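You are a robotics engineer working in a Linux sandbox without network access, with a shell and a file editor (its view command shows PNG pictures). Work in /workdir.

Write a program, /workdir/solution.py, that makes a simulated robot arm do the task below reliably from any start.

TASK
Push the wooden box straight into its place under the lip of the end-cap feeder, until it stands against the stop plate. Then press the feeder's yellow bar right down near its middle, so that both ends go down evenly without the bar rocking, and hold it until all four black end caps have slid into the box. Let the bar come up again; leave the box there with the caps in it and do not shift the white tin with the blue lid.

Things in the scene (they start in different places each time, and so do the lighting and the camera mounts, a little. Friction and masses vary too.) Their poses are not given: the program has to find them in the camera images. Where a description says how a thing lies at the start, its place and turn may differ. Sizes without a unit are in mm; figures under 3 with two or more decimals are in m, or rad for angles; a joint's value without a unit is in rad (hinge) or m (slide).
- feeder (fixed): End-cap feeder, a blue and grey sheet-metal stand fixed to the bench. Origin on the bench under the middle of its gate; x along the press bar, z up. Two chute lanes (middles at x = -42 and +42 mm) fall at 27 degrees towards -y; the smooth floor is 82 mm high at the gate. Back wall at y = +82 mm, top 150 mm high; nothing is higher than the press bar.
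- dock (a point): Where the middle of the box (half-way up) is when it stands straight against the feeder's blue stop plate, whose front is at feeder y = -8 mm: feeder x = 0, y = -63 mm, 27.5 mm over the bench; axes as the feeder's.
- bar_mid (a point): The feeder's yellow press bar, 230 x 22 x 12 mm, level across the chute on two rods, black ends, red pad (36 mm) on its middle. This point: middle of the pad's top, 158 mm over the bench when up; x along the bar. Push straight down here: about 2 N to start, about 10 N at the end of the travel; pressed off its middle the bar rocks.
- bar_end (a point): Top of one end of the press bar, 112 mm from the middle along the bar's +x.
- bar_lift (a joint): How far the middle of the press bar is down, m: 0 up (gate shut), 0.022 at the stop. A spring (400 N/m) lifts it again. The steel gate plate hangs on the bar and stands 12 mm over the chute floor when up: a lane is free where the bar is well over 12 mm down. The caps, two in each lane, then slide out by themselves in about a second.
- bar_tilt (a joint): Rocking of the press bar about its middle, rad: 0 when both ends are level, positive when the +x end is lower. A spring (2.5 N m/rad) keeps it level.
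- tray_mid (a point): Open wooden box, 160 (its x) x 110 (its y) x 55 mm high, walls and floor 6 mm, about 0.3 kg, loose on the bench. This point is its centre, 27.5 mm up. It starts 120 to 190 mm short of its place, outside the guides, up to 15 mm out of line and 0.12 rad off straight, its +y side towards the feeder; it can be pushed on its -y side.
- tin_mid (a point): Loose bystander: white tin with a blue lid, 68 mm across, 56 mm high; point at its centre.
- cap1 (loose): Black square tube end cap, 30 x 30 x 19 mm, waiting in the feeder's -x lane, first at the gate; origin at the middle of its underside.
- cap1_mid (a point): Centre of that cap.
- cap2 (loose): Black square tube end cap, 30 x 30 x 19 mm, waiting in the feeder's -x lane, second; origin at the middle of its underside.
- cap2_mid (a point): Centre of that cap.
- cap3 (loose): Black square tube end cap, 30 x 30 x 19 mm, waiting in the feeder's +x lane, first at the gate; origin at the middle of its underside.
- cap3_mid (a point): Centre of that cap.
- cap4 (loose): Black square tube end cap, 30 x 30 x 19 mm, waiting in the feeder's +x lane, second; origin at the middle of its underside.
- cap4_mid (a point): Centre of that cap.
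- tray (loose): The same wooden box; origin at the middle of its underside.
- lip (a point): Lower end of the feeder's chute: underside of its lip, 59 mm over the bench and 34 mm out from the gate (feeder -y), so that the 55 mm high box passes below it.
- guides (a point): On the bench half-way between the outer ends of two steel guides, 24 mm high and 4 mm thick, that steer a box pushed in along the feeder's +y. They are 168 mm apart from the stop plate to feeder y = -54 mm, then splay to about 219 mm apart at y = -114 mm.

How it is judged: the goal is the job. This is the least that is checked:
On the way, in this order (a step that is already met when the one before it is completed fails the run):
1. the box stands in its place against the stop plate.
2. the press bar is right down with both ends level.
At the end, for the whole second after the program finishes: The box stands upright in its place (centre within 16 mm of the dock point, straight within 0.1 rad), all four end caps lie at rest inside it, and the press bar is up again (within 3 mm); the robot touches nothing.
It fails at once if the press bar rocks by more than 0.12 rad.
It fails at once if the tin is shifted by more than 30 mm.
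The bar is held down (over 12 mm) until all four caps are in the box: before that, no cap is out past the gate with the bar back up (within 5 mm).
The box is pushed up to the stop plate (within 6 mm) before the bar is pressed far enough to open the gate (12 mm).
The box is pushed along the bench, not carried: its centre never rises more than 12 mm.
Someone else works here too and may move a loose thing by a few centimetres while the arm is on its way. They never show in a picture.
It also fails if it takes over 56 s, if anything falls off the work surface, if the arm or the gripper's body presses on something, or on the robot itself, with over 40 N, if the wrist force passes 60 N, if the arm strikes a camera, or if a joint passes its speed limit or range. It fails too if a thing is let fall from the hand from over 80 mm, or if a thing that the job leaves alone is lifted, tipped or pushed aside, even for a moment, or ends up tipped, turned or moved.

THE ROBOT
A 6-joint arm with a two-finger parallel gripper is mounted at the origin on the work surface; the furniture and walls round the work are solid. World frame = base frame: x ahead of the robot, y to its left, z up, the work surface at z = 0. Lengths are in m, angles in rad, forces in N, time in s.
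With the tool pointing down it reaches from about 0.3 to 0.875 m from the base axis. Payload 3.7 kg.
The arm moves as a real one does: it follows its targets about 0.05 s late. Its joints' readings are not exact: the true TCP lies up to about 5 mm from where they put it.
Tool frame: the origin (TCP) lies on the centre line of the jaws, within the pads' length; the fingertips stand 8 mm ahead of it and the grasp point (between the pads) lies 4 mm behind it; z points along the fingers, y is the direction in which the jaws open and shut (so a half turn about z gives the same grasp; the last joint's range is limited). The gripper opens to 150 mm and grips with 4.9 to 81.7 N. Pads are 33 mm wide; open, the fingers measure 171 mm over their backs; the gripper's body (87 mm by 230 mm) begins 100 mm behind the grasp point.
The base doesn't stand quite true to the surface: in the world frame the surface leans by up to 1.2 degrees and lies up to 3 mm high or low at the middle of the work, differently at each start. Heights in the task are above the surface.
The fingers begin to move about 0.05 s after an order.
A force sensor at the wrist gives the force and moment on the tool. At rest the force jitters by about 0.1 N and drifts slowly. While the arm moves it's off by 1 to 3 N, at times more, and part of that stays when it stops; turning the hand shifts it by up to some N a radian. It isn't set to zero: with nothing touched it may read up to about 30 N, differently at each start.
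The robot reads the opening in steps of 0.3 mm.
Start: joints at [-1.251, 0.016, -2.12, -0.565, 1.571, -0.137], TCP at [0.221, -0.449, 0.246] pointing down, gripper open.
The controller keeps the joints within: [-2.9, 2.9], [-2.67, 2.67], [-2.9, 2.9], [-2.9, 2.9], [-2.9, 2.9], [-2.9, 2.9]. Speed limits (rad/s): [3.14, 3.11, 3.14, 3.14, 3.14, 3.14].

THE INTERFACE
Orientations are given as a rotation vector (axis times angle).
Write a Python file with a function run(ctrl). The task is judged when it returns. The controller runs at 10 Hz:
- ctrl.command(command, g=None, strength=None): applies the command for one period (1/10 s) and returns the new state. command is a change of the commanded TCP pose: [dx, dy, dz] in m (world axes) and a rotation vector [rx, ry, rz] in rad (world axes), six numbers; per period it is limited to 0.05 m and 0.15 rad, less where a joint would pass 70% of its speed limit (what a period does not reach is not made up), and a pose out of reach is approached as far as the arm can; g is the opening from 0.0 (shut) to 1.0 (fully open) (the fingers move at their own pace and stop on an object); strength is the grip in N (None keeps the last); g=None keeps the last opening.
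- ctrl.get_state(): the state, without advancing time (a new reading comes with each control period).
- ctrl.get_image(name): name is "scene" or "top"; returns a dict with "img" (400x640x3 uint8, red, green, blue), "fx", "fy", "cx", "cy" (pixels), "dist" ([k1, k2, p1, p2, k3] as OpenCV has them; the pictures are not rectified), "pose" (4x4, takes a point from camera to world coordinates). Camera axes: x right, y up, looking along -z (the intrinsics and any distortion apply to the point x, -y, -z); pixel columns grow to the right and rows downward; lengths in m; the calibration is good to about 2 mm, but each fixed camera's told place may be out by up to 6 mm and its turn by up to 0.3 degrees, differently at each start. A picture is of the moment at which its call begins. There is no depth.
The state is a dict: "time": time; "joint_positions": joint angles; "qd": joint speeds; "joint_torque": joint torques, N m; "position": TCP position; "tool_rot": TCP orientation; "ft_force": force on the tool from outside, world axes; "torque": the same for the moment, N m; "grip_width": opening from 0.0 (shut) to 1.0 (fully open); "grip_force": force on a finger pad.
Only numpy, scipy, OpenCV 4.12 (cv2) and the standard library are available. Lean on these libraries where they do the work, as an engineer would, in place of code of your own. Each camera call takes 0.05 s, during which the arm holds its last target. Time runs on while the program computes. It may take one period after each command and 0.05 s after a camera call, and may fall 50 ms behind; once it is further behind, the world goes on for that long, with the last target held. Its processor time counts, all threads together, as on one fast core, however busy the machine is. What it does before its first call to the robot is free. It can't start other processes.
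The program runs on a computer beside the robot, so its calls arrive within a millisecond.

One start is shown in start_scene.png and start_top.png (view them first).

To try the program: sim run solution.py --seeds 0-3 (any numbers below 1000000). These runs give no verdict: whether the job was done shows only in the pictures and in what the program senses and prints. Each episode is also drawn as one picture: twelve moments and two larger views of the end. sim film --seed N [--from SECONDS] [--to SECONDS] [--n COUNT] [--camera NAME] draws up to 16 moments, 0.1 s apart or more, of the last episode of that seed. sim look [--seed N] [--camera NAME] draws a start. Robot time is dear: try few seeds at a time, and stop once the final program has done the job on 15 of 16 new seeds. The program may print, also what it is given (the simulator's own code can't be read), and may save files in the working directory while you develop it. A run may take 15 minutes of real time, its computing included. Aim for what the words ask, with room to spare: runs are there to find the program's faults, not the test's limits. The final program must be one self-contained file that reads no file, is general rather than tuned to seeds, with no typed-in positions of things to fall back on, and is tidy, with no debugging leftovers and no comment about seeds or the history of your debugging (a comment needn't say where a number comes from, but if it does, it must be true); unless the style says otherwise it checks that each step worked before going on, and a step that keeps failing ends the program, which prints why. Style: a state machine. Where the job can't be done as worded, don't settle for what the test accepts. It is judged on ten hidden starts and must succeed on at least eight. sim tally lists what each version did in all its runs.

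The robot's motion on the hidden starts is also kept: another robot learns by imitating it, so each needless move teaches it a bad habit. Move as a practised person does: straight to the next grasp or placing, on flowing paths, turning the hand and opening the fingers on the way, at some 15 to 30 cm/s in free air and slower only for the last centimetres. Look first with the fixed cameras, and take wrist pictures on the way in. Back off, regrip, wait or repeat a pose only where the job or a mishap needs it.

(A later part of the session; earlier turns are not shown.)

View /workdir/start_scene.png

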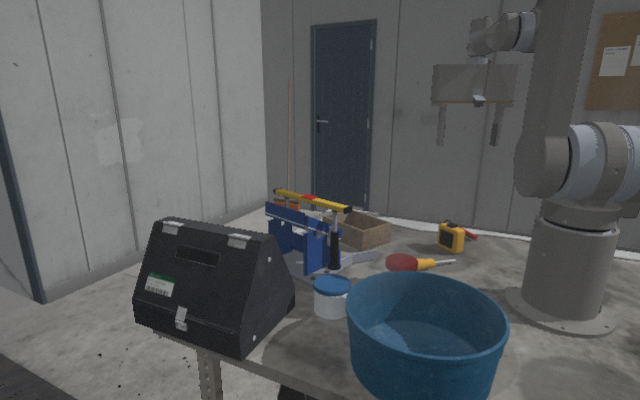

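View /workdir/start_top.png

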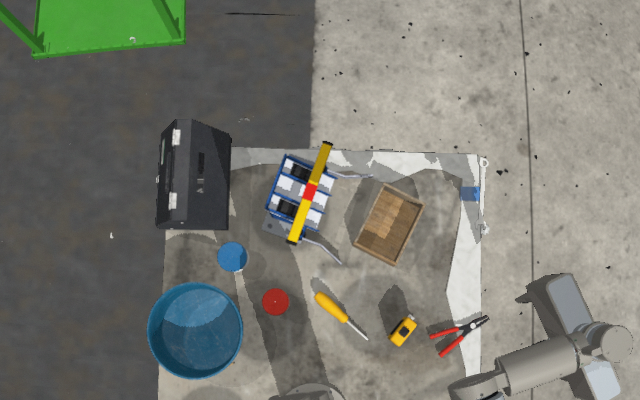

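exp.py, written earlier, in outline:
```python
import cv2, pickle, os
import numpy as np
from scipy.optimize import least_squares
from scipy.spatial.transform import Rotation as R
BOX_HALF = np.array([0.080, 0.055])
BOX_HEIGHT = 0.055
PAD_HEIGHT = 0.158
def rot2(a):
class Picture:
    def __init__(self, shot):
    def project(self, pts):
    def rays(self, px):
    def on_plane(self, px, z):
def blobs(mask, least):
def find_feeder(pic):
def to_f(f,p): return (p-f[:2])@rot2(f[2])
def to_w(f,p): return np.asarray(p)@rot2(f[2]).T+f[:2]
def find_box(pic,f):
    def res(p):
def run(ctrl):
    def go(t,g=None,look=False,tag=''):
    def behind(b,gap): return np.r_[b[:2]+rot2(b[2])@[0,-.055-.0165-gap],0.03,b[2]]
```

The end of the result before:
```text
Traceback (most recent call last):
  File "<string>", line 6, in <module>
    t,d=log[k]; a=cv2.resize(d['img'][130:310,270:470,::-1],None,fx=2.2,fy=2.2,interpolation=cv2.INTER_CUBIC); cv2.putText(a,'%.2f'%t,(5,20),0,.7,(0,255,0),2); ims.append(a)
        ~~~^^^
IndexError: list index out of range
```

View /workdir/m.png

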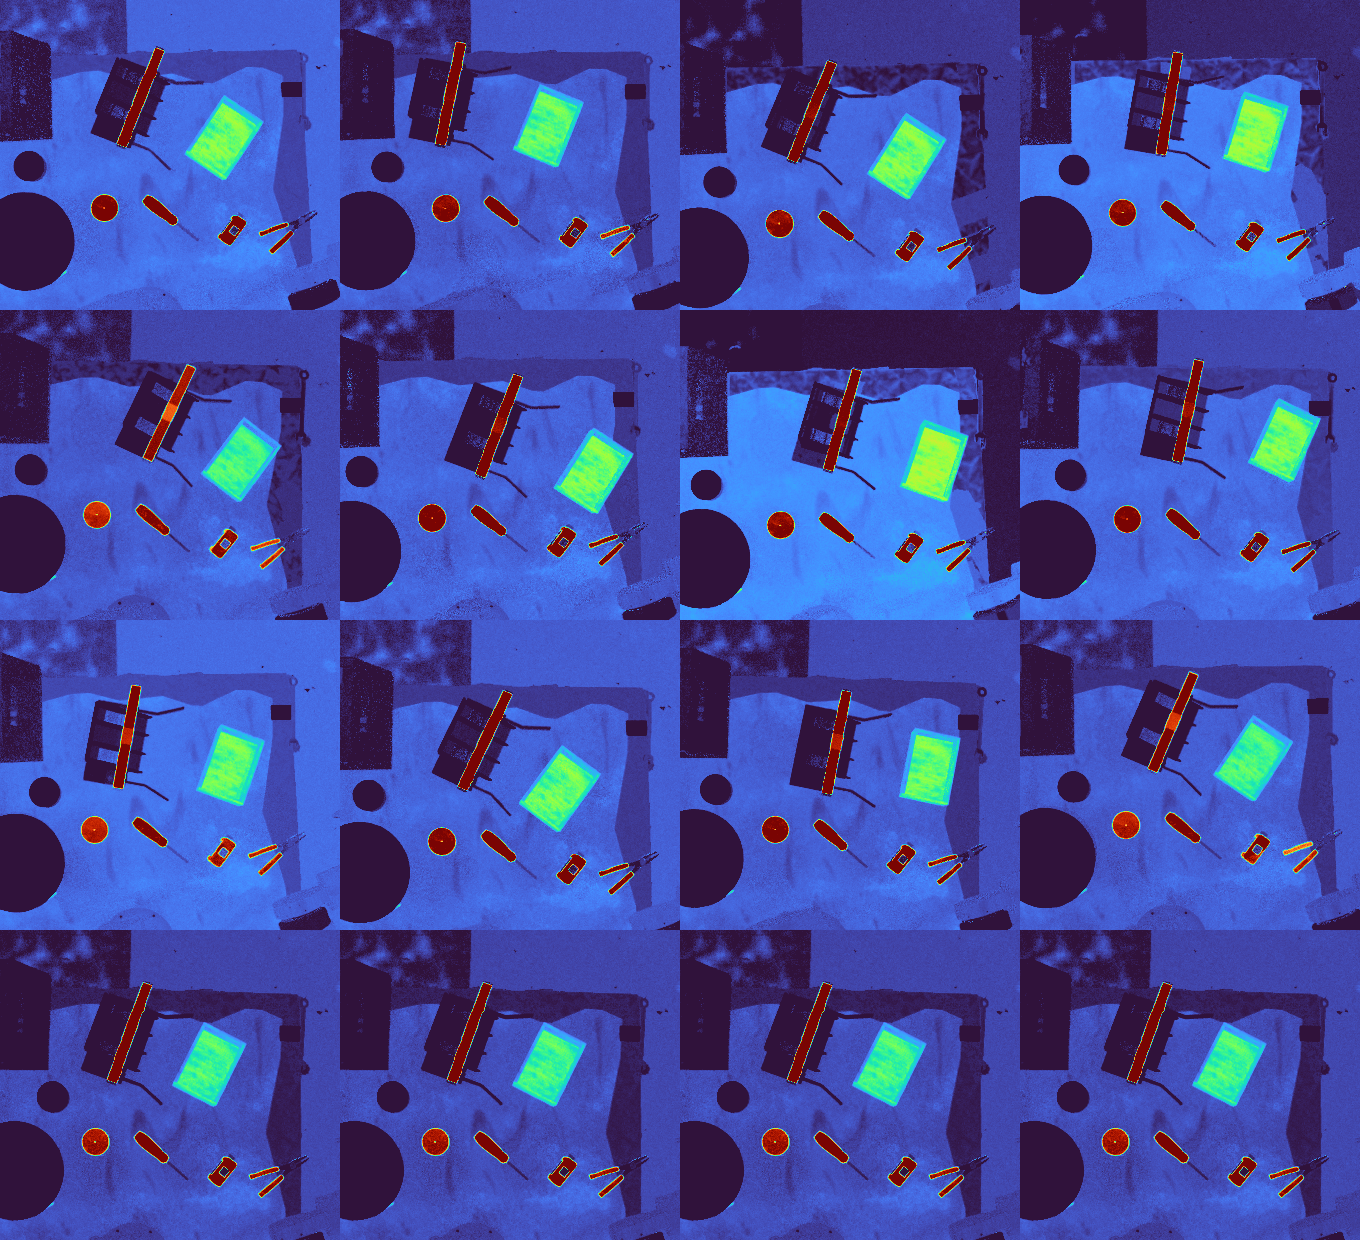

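```bash
cd /workdir; python3 -c "
import cv2,numpy as np,pickle
f,log=pickle.load(open('data/e0.4695.pkl','rb'))
ims=[]
for k in (11,15,18,19,20,21,22,23,25,27,33,35):
  t,d=log[k]; a=cv2.resize(d['img'][130:310,270:470,::-1],None,fx=2.2,fy=2.2,interpolation=cv2.INTER_CUBIC); cv2.putText(a,'%.2f'%t,(5,20),0,.7,(0,255,0),2); ims.append(a)
cv2.imwrite('m.png',np.vstack([np.hstack(ims[i:i+4]) for i in (0,4,8)]))
"
```

View /workdir/m.png

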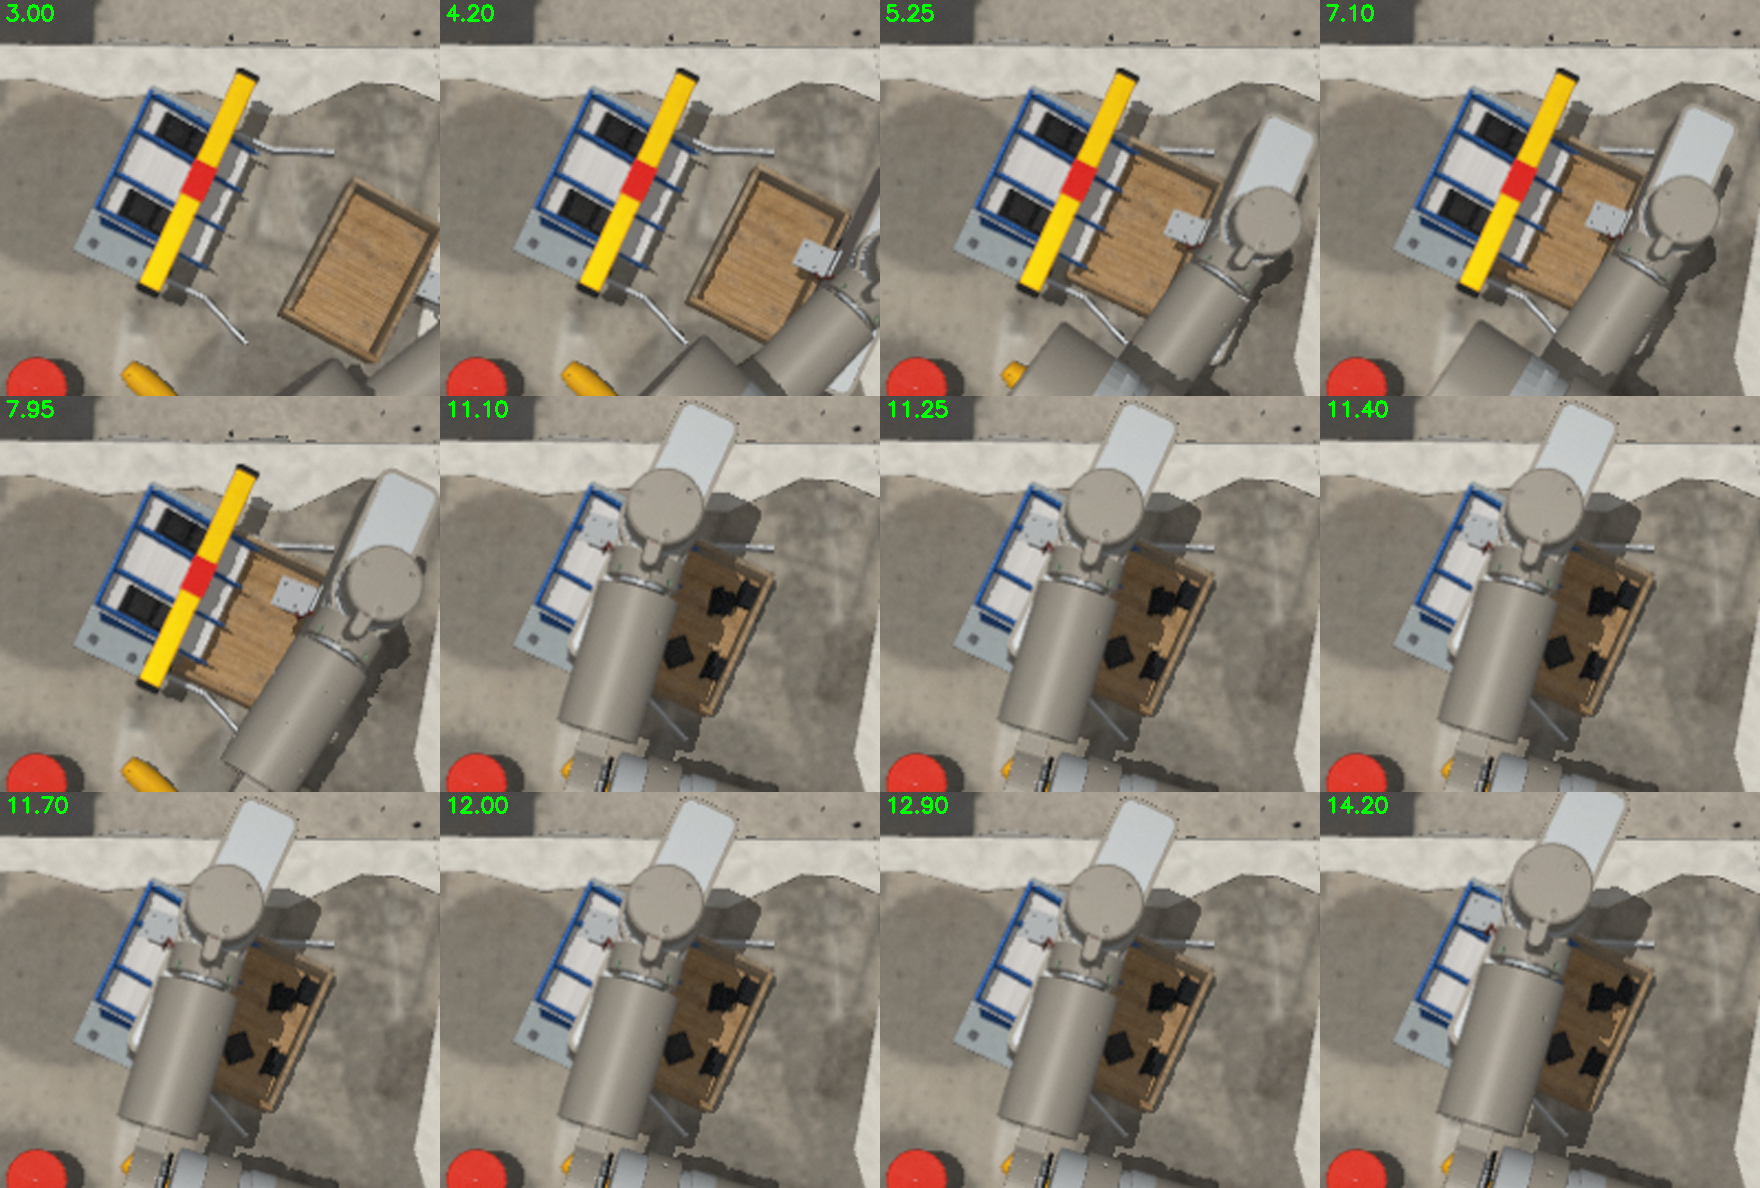

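```bash
cd /workdir; cat > t.py <<'E'
from exp import *
f,log=pickle.load(open('data/e0.4695.pkl','rb'))
xs=np.arange(-.11,.11,.0005); ys=np.arange(.03,-.16,-.0005)
g=np.stack(np.meshgrid(xs,ys),-1)
pic=Picture(log[0][1]); m=pic.project(np.c_[to_w(f,g.reshape(-1,2)),np.full(g.size//2,.055)]).reshape(g.shape).astype(np.float32)
ims=[]
for k in (19,20,21,35):
    a=cv2.remap(log[k][1]['img'][...,::-1].copy(),m,None,cv2.INTER_CUBIC)
    for x in (-.08,.08):
        for y in (-.118,-.008): cv2.circle(a,(round((x+.11)/.0005),round((.03-y)/.0005)),2,(0,255,0),-1)
    ims.append(a)
cv2.imwrite('m.png',cv2.resize(np.vstack([np.hstack(ims[:2]),np.hstack(ims[2:])]),None,fx=1.5,fy=1.5))
print(ims[3][230:290:10,90:340:25])
E
python3 t.py >/dev/null
```

View /workdir/m.png

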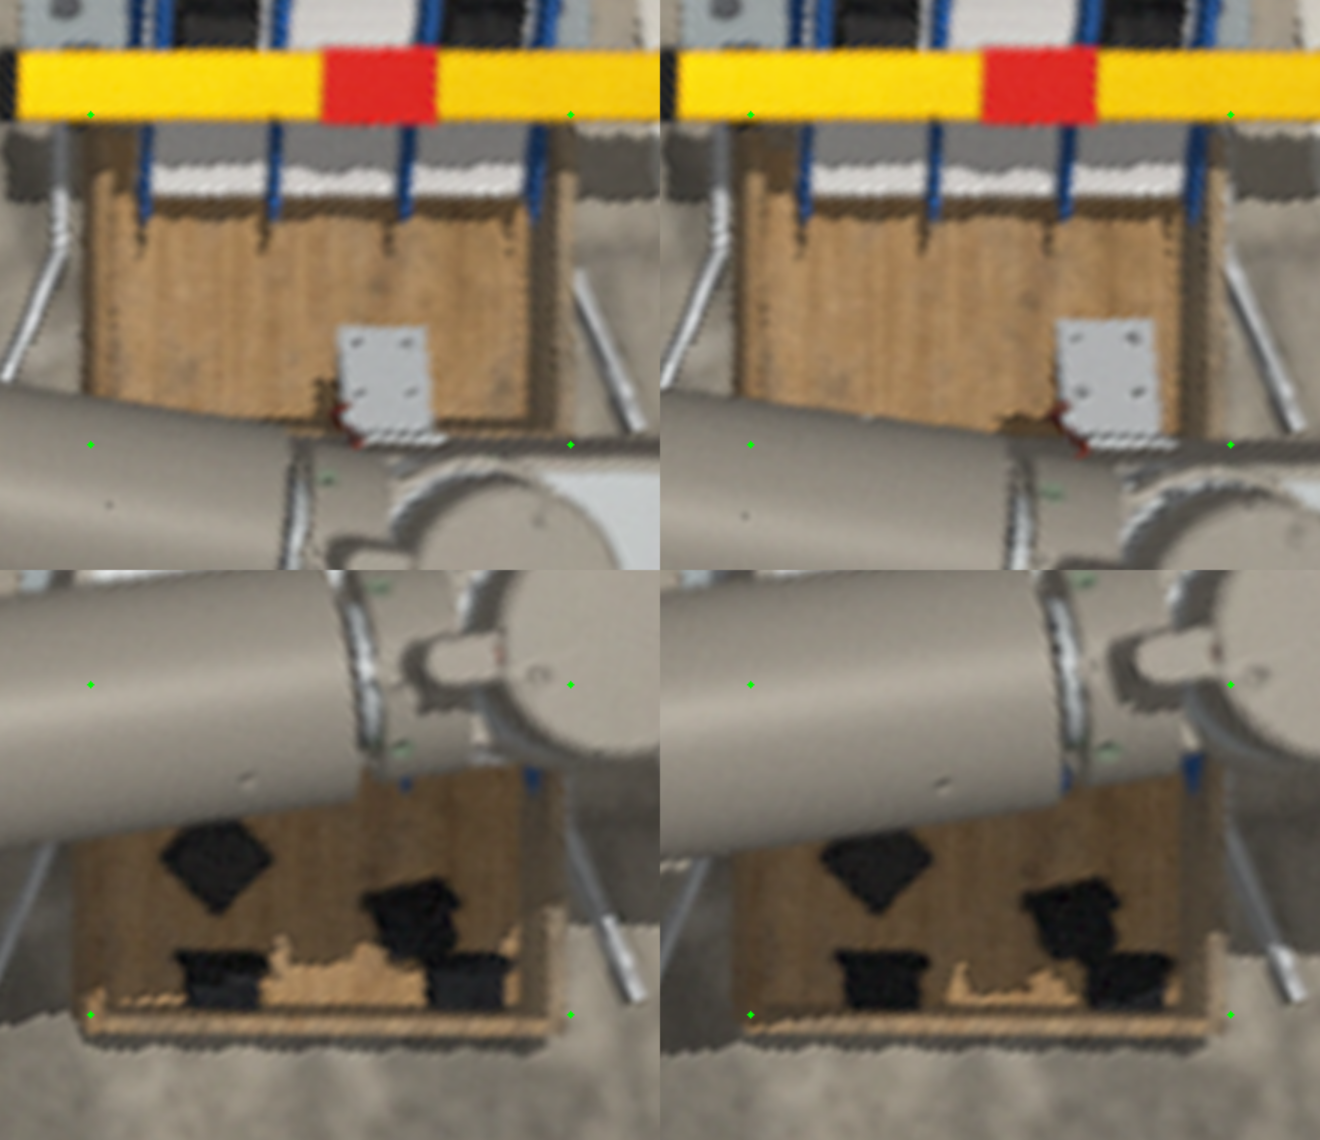

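```bash
cd /workdir; cat > solution.py <<'E'
"""Dock the wooden box under the end-cap feeder and fill it by pressing the bar.

The top camera finds the feeder, the box and the caps; the scene camera measures
the lift and tilt of the press bar; the wrist force finds the two hard stops.
Once the feeder is found, poses are in its frame: (x, y, yaw) for the box and
(x, y, z, yaw) for the hand, which points down with its jaws along x at yaw 0.
"""
import cv2
import numpy as np
from scipy.interpolate import BSpline
from scipy.ndimage import zoom
from scipy.optimize import least_squares
from scipy.spatial.transform import Rotation
from scipy.stats import siegelslopes

PERIOD = 0.1

# The things, m
BOX_HALF = np.array([0.080, 0.055])
BOX_HEIGHT = 0.055
DOCK_Y = -0.063
GUIDES_NARROW_Y = -0.054
PAD_HEIGHT = 0.158
BAR_TRAVEL = 0.022
LANES_X = (-0.042, 0.042)
CAP_COUNT = 4

# The hand, m (openings as a share of the full one)
TIP = 0.008
PUSH_REACH = BOX_HALF[1] + 0.0165    # from the TCP to the middle of the pushed box
PUSH_HEIGHT = 0.030
PUSH_OPENING = 0.55                  # two fingers well apart keep the box square
PRESS_OPENING = 0.07                 # both fingertips on the pad, astride its middle
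RUN_UP = 0.020                       # gap behind the box at the end of the approach
HOVER_HEIGHT = PAD_HEIGHT + TIP + 0.016
TRAVEL_HEIGHT = PAD_HEIGHT + TIP + 0.045

# Speeds, m/s, and acceleration, m/s^2
FREE_SPEED = 0.27
PUSH_SPEED = 0.11
TOUCH_SPEED = 0.06
SEAT_SPEED = 0.015
BOTTOM_SPEED = 0.005
ACCELERATION = 0.55

# Forces, N
SEAT_FORCE = 6.0
JAM_FORCE = 12.0
HOLD_FORCE = 14.0

MAX_TRIES = 3
DEADLINE = 50.0


class Failure(Exception):
    """The job cannot go on."""


def turn(angle):
    c, s = np.cos(angle), np.sin(angle)
    return np.array([[c, -s], [s, c]])


def into(frame, points):
    """Express plane points in the frame (x, y, yaw)."""
    return (np.asarray(points) - frame[:2]) @ turn(frame[2])


def out_of(frame, points):
    """Take plane points out of the frame (x, y, yaw)."""
    return np.asarray(points) @ turn(frame[2]).T + frame[:2]


# ---------------------------------------------------------------- vision

class Picture:
    """A camera image with its geometry."""

    def __init__(self, shot):
        self.rgb = shot["img"]
        self.matrix = np.array([[shot["fx"], 0, shot["cx"]], [0, shot["fy"], shot["cy"]], [0, 0, 1.0]])
        self.dist = np.asarray(shot["dist"], float)
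        pose = np.asarray(shot["pose"], float)
        self.axes = pose[:3, :3] * [1, -1, -1]
        self.eye = pose[:3, 3]

    def project(self, points):
        seen = (points - self.eye) @ self.axes
        return cv2.projectPoints(seen, np.zeros(3), np.zeros(3), self.matrix, self.dist)[0][:, 0]

    def rays(self, pixels):
        flat = cv2.undistortPoints(pixels.reshape(-1, 1, 2).astype(float), self.matrix, self.dist)[:, 0]
        return np.c_[flat, np.ones(len(flat))] @ self.axes.T

    def at_height(self, pixels, z):
        rays = self.rays(pixels)
        return (self.eye + rays * (z - self.eye[2]) / rays[:, 2:])[:, :2]

    def paints(self):
        """Masks of the feeder's yellow, red and blue."""
        hue, sat, val = cv2.split(cv2.cvtColor(self.rgb, cv2.COLOR_RGB2HSV))
        vivid = (sat > 130) & (val > 50)
        return (vivid & (sat > 150) & (hue > 18) & (hue < 40),
                vivid & ((hue < 9) | (hue > 170)),
                vivid & (hue > 100) & (hue < 125))


def pixels_of(mask):
    return np.argwhere(mask)[:, ::-1]


def opened(mask, size):
    disc = cv2.getStructuringElement(cv2.MORPH_ELLIPSE, (size, size))
    return cv2.morphologyEx(mask.astype(np.uint8), cv2.MORPH_OPEN, disc)


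def warmth(rgb):
    """Red-to-blue balance, which tells wood from bench in light and in shade."""
    red, _, blue = cv2.split(rgb.astype(np.float32))
    return (red - blue) / (red + blue + 10)


def find_feeder(top):
    """World (x, y, yaw) of the feeder, from its yellow bar with the red pad; or None."""
    yellow, red, blue = top.paints()
    painted = cv2.morphologyEx((yellow | red).astype(np.uint8), cv2.MORPH_CLOSE, np.ones((3, 3), np.uint8))
    count, labels, stats, _ = cv2.connectedComponentsWithStats(painted)
    for label in range(1, count):
        if stats[label, cv2.CC_STAT_AREA] < 400:
            continue
        pixels = pixels_of(labels == label)
        points = top.at_height(pixels, PAD_HEIGHT)
        _, spread, axes = np.linalg.svd(points - points.mean(0), full_matrices=False)
        length, width = spread * np.sqrt(12 / len(points))
        on_pad = red[pixels[:, 1], pixels[:, 0]]
        if not (0.19 < length < 0.25 and 0.015 < width < 0.032 and 0.08 < on_pad.mean() < 0.3):
            continue
        feeder = np.r_[points[on_pad].mean(0), np.arctan2(axes[0, 1], axes[0, 0])]
        # Most of the blue stand lies on the bar's +y side.
        stand = into(feeder, top.at_height(pixels_of(blue), 0.12))
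        if stand[(np.abs(stand) < 0.1).all(1), 1].sum() < 0:
            feeder[2] -= np.copysign(np.pi, feeder[2])
        return feeder
    return None


class PlanView:
    """Resamples top pictures to a level rectangle in the feeder's frame, at 1 mm a cell."""

    CELL = 0.001

    def __init__(self, top, feeder, x_range, y_range, z):
        self.corner = np.array([x_range[0], y_range[0]])
        knots = np.stack(np.meshgrid(np.linspace(*x_range, 20), np.linspace(*y_range, 20)), -1)
        world = out_of(feeder, knots.reshape(-1, 2))
        pixels = top.project(np.c_[world, np.full(len(world), z)]).reshape(knots.shape)
        scale = [(round(np.ptp(r) / self.CELL) + 1) / 20 for r in (y_range, x_range)]
        self.maps = [zoom(pixels[..., i], scale, order=1, mode="nearest").astype(np.float32) for i in (0, 1)]

    def __call__(self, top):
        return cv2.remap(top.rgb, *self.maps, cv2.INTER_LINEAR)

    def metres(self, cells):
        return self.corner + cells * self.CELL


class Eyes:
    """Measurements in the feeder's frame."""

    def __init__(self, ctrl, top, feeder):
        self.ctrl = ctrl
        self.feeder = feeder
        self.top_eye = np.r_[into(feeder, top.eye[:2]), top.eye[2]]
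        self.bench_view = PlanView(top, feeder, (-0.17, 0.17), (-0.38, -0.045), BOX_HEIGHT)
        self.box_view = PlanView(top, feeder, (-0.082, 0.082), (-0.130, -0.030), 0.02)
        self.lane_views = [PlanView(top, feeder, (x - 0.02, x + 0.02), (-0.04, 0.075), 0.11) for x in LANES_X]
        bench = self.bench_view(top)
        self.wood_warmth = np.percentile(warmth(bench), 55) + 0.05
        self.black = 0.42 * np.median(bench.max(2))

    def picture(self, name):
        return Picture(self.ctrl.get_image(name))

    def box(self, top, expected=None):
        """Pose of the box, fitted to what shows of its outline; or None."""
        warm = cv2.GaussianBlur(warmth(self.bench_view(top)), (0, 0), 1.0)
        wood = opened((warm > self.wood_warmth) & (warm < 0.6), 5)
        contours, _ = cv2.findContours(wood, cv2.RETR_EXTERNAL, cv2.CHAIN_APPROX_NONE)
        contour = max(contours, key=cv2.contourArea, default=None)
        if contour is None or cv2.contourArea(contour) < 2500:
            return None
        hull = cv2.convexHull(contour)
        cells = contour[::3, 0]
        # The edges of whatever hides the box are dents in its outline.
        outer = np.array([cv2.pointPolygonTest(hull, (float(u), float(v)), True) < 2.5 for u, v in cells])
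        outline = self.bench_view.metres(cells[outer & (cells[:, 1] < len(wood) - 3)])

        def misfit(pose):
            # Walls that face the camera widen the outline beyond the rim.
            local = into(pose, outline)
            eye, shrink = into(pose, self.top_eye[:2]), BOX_HEIGHT / self.top_eye[2]
            high = np.maximum(BOX_HALF, BOX_HALF + shrink * (eye - BOX_HALF))
            low = np.minimum(-BOX_HALF, -BOX_HALF + shrink * (eye + BOX_HALF))
            return 1000 * np.maximum(local - high, low - local).max(1)

        centre, _, degrees = cv2.minAreaRect(hull)
        guesses = [np.r_[self.bench_view.metres(np.array(centre)), np.radians((degrees + 45) % 90 - 45)]]
        if expected is not None:
            guesses.append(expected)
        fit = min((least_squares(misfit, guess, loss="arctan", f_scale=2.5, x_scale=[1, 1, 12], max_nfev=15)
                   for guess in guesses), key=lambda result: result.cost)
        return fit.x if np.count_nonzero(np.abs(fit.fun) < 2.5) > 45 else None

    def count_caps(self, plan):
        """Number of cap-sized black patches that fit side by side in a plan view."""
        black = (plan.max(2) < self.black) & (warmth(plan) < self.wood_warmth - 0.03)
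        black = cv2.morphologyEx(black.astype(np.uint8), cv2.MORPH_CLOSE, np.ones((3, 3), np.uint8))
        depth = cv2.distanceTransform(np.pad(black, 1), cv2.DIST_L2, 5)
        count = 0
        while depth.max() > 6:
            cv2.circle(depth, cv2.minMaxLoc(depth)[3], 20, 0, -1)
            count += 1
        return count

    def caps_in_box(self, top):
        return self.count_caps(self.box_view(top))

    def caps_in_lanes(self, top):
        return sum(self.count_caps(view(top)) for view in self.lane_views)

    def bar_line(self):
        """Height and slope of the bar's upper edge as the scene camera sees it."""
        scene = self.picture("scene")
        pixels = pixels_of(scene.paints()[0])
        if len(pixels):
            rays = scene.rays(pixels)
            along = rays[:, :2] @ turn(self.feeder[2])
            eye = into(self.feeder, scene.eye[:2])
            reach = -eye[1] / along[:, 1]
            x, z = eye[0] + reach * along[:, 0], scene.eye[2] + reach * rays[:, 2]
            on_bar = np.flatnonzero((np.abs(x) > 0.03) & (np.abs(x) < 0.1) & (np.abs(z - 0.15) < 0.035))
            edge = on_bar[np.unique(pixels[on_bar, 0], return_index=True)[1]]
            x, z = x[edge], z[edge]
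            if min(np.count_nonzero(x < 0), np.count_nonzero(x > 0)) >= 5:
                slope, height = siegelslopes(z, x)
                near = np.abs(z - height - slope * x) < 0.003
                return np.polyfit(x[near], z[near], 1)[::-1]
        raise Failure("the scene camera does not see the press bar")


# ---------------------------------------------------------------- motion

def curve(*corners):
    """Dense path along a polygon of hand poses, its corners rounded."""
    degree = min(2, len(corners) - 1)
    knots = np.r_[np.zeros(degree), np.linspace(0, 1, len(corners) - degree + 1), np.ones(degree)]
    return BSpline(knots, np.array(corners, float), degree)(np.linspace(0, 1, 150))


def behind(box, gap=0.0):
    """Hand pose that pushes the box, or stands `gap` behind it."""
    return np.r_[out_of(box, [0, -PUSH_REACH - gap]), PUSH_HEIGHT, box[2]]


class Hand:
    """Moves the hand in the feeder's frame and reads its force there."""

    def __init__(self, ctrl, feeder):
        self.ctrl = ctrl
        self.feeder = feeder
        self.state = ctrl.get_state()
        jaws = Rotation.from_rotvec(self.state["tool_rot"]).apply([0, 1, 0])
        yaw = (np.arctan2(jaws[1], jaws[0]) - feeder[2] + np.pi / 2) % np.pi - np.pi / 2
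        self.target = np.r_[self.position, yaw]
        self.velocity = np.zeros(4)
        self.opening = None
        self.tare()

    @property
    def time(self):
        return self.state["time"]

    @property
    def position(self):
        return np.r_[into(self.feeder, self.state["position"][:2]), self.state["position"][2]]

    @property
    def force(self):
        force = self.state["ft_force"] - self.zero
        return np.r_[force[:2] @ turn(self.feeder[2]), force[2]]

    def tare(self):
        self.zero = np.array(self.state["ft_force"])

    def step(self, change=(0, 0, 0, 0)):
        if self.time > DEADLINE:
            raise Failure("out of time")
        change = np.asarray(change, float)
        self.target = self.target + change
        self.velocity = change / PERIOD
        command = np.r_[turn(self.feeder[2]) @ change[:2], change[2], 0, 0, change[3]]
        self.state = self.ctrl.command(command, g=self.opening)

    def glide(self, path, speed, end_speed=0.0):
        """Follow a path, easing for its bends and its end; yields the length left after each period."""
        legs = np.diff(path, axis=0) * [1, 1, 1, 0.1]
        lengths = np.linalg.norm(legs, axis=1) + 1e-9
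        along = np.r_[0, np.cumsum(lengths)]
        bend = np.linalg.norm(np.diff(legs / lengths[:, None], axis=0), axis=1) / lengths[1:]
        limit = np.r_[speed, np.minimum(speed, np.sqrt(2 * ACCELERATION / (bend + 1e-9))), end_speed]
        braking = limit ** 2 + 2 * ACCELERATION * along
        limit = np.sqrt(np.minimum.accumulate(braking[::-1])[::-1] - 2 * ACCELERATION * along + 1e-12)
        pace = max(0.0, self.velocity[:3] @ legs[0, :3] / lengths[0])
        done, previous = 0.0, path[0]
        while done < along[-1]:
            allowed = np.interp(done + pace * PERIOD / 2, along, limit)
            pace = max(min(pace + ACCELERATION * PERIOD, allowed), BOTTOM_SPEED)
            done = min(done + pace * PERIOD, along[-1])
            pose = np.array([np.interp(done, along, column) for column in path.T])
            self.step(pose - previous)
            previous = pose
            yield along[-1] - done

    def move(self, path, speed, end_speed=0.0):
        for _ in self.glide(path, speed, end_speed):
            pass


# ---------------------------------------------------------------- the job

class Job:
    """State machine: each state is a method that returns the next state, or None at the end."""

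    def __init__(self, ctrl):
        self.ctrl = ctrl
        self.tries = {}
        self.filled = False

    def retry(self, state, why):
        self.tries[why] = self.tries.get(why, 0) + 1
        if self.tries[why] >= MAX_TRIES:
            raise Failure(why)
        print(f"trying again: {why}")
        return state

    def bar_pose(self):
        """Lift and tilt of the press bar."""
        return self.bar_at_rest - self.eyes.bar_line()

    def box_is_docked(self, top, tolerance):
        box = self.eyes.box(top, self.box)
        if box is None:
            raise Failure("the box is not to be seen at the feeder")
        self.box = box
        return box[1] > self.seated_y - tolerance and abs(box[0]) < 0.012 and abs(box[2]) < 0.08

    def look(self):
        """Find the feeder and the box."""
        top = Picture(self.ctrl.get_image("top"))
        feeder = find_feeder(top)
        if feeder is None:
            return self.retry(self.look, "the feeder is not to be seen")
        self.eyes = Eyes(self.ctrl, top, feeder)
        self.box = self.eyes.box(top)
        if self.box is None:
            return self.retry(self.look, "the box is not to be seen")
        self.bar_at_rest = self.eyes.bar_line()
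        self.hand = Hand(self.ctrl, feeder)
        return self.approach

    def approach(self):
        """Swoop in behind the box, and change course if it is moved meanwhile."""
        hand = self.hand
        hand.opening = PUSH_OPENING
        goal = behind(self.box, RUN_UP)
        corners = [hand.target]
        if np.linalg.norm(hand.velocity[:3]) > 0.03:
            corners.append(hand.target + 0.6 * PERIOD * hand.velocity)
        lead_in = behind(self.box, RUN_UP + 0.025)
        if into(self.box, hand.target[:2])[1] > -PUSH_REACH - 0.01:
            corners += self.way_back(lead_in)
        path = curve(*corners, lead_in, goal)
        looks = [0.16, 0.08, 0.012]
        for left in hand.glide(path, FREE_SPEED, TOUCH_SPEED):
            if not looks or left > looks[0]:
                continue
            looks = [distance for distance in looks if distance < left]
            box = self.eyes.box(self.eyes.picture("top"), self.box)
            if box is None:
                continue
            self.box = box
            if np.linalg.norm((behind(box, RUN_UP) - goal) * [1, 1, 1, 0.1]) > 0.006:
                print("the box has been moved")
                return self.approach
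        return self.push

    def way_back(self, lead_in):
        """Corners that bring the hand back behind the box from against it or from above the feeder."""
        x, y, z, yaw = self.hand.target
        if z > PAD_HEIGHT:
            height = max(z, TRAVEL_HEIGHT)
            return [[x, y, height, yaw], np.r_[lead_in[:2], height, lead_in[3]]]
        return [[x, min(y, lead_in[1]), z, yaw]]

    def push(self):
        """Push the box onto the feeder's centre line and on into the guides."""
        hand = self.hand
        hand.tare()
        start = self.box
        end_y = DOCK_Y - 0.008
        lined_up_y = max(GUIDES_NARROW_Y - BOX_HALF[1] - 0.01, start[1] + 0.03)
        ys = np.linspace(start[1], max(end_y, start[1] + 0.001), 150)
        share = np.clip((lined_up_y - ys) / (lined_up_y - start[1]), 0, 1)
        share = share * share * (3 - 2 * share)
        path = np.array([behind(np.array([start[0] * s, y, start[2] * s])) for y, s in zip(ys, share)])
        hand.move(curve(hand.target, behind(start, -0.0)), TOUCH_SPEED, TOUCH_SPEED)
        self.reach = PUSH_REACH
        for left in hand.glide(path, PUSH_SPEED, SEAT_SPEED):
            pass
        return self.seat
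E
```

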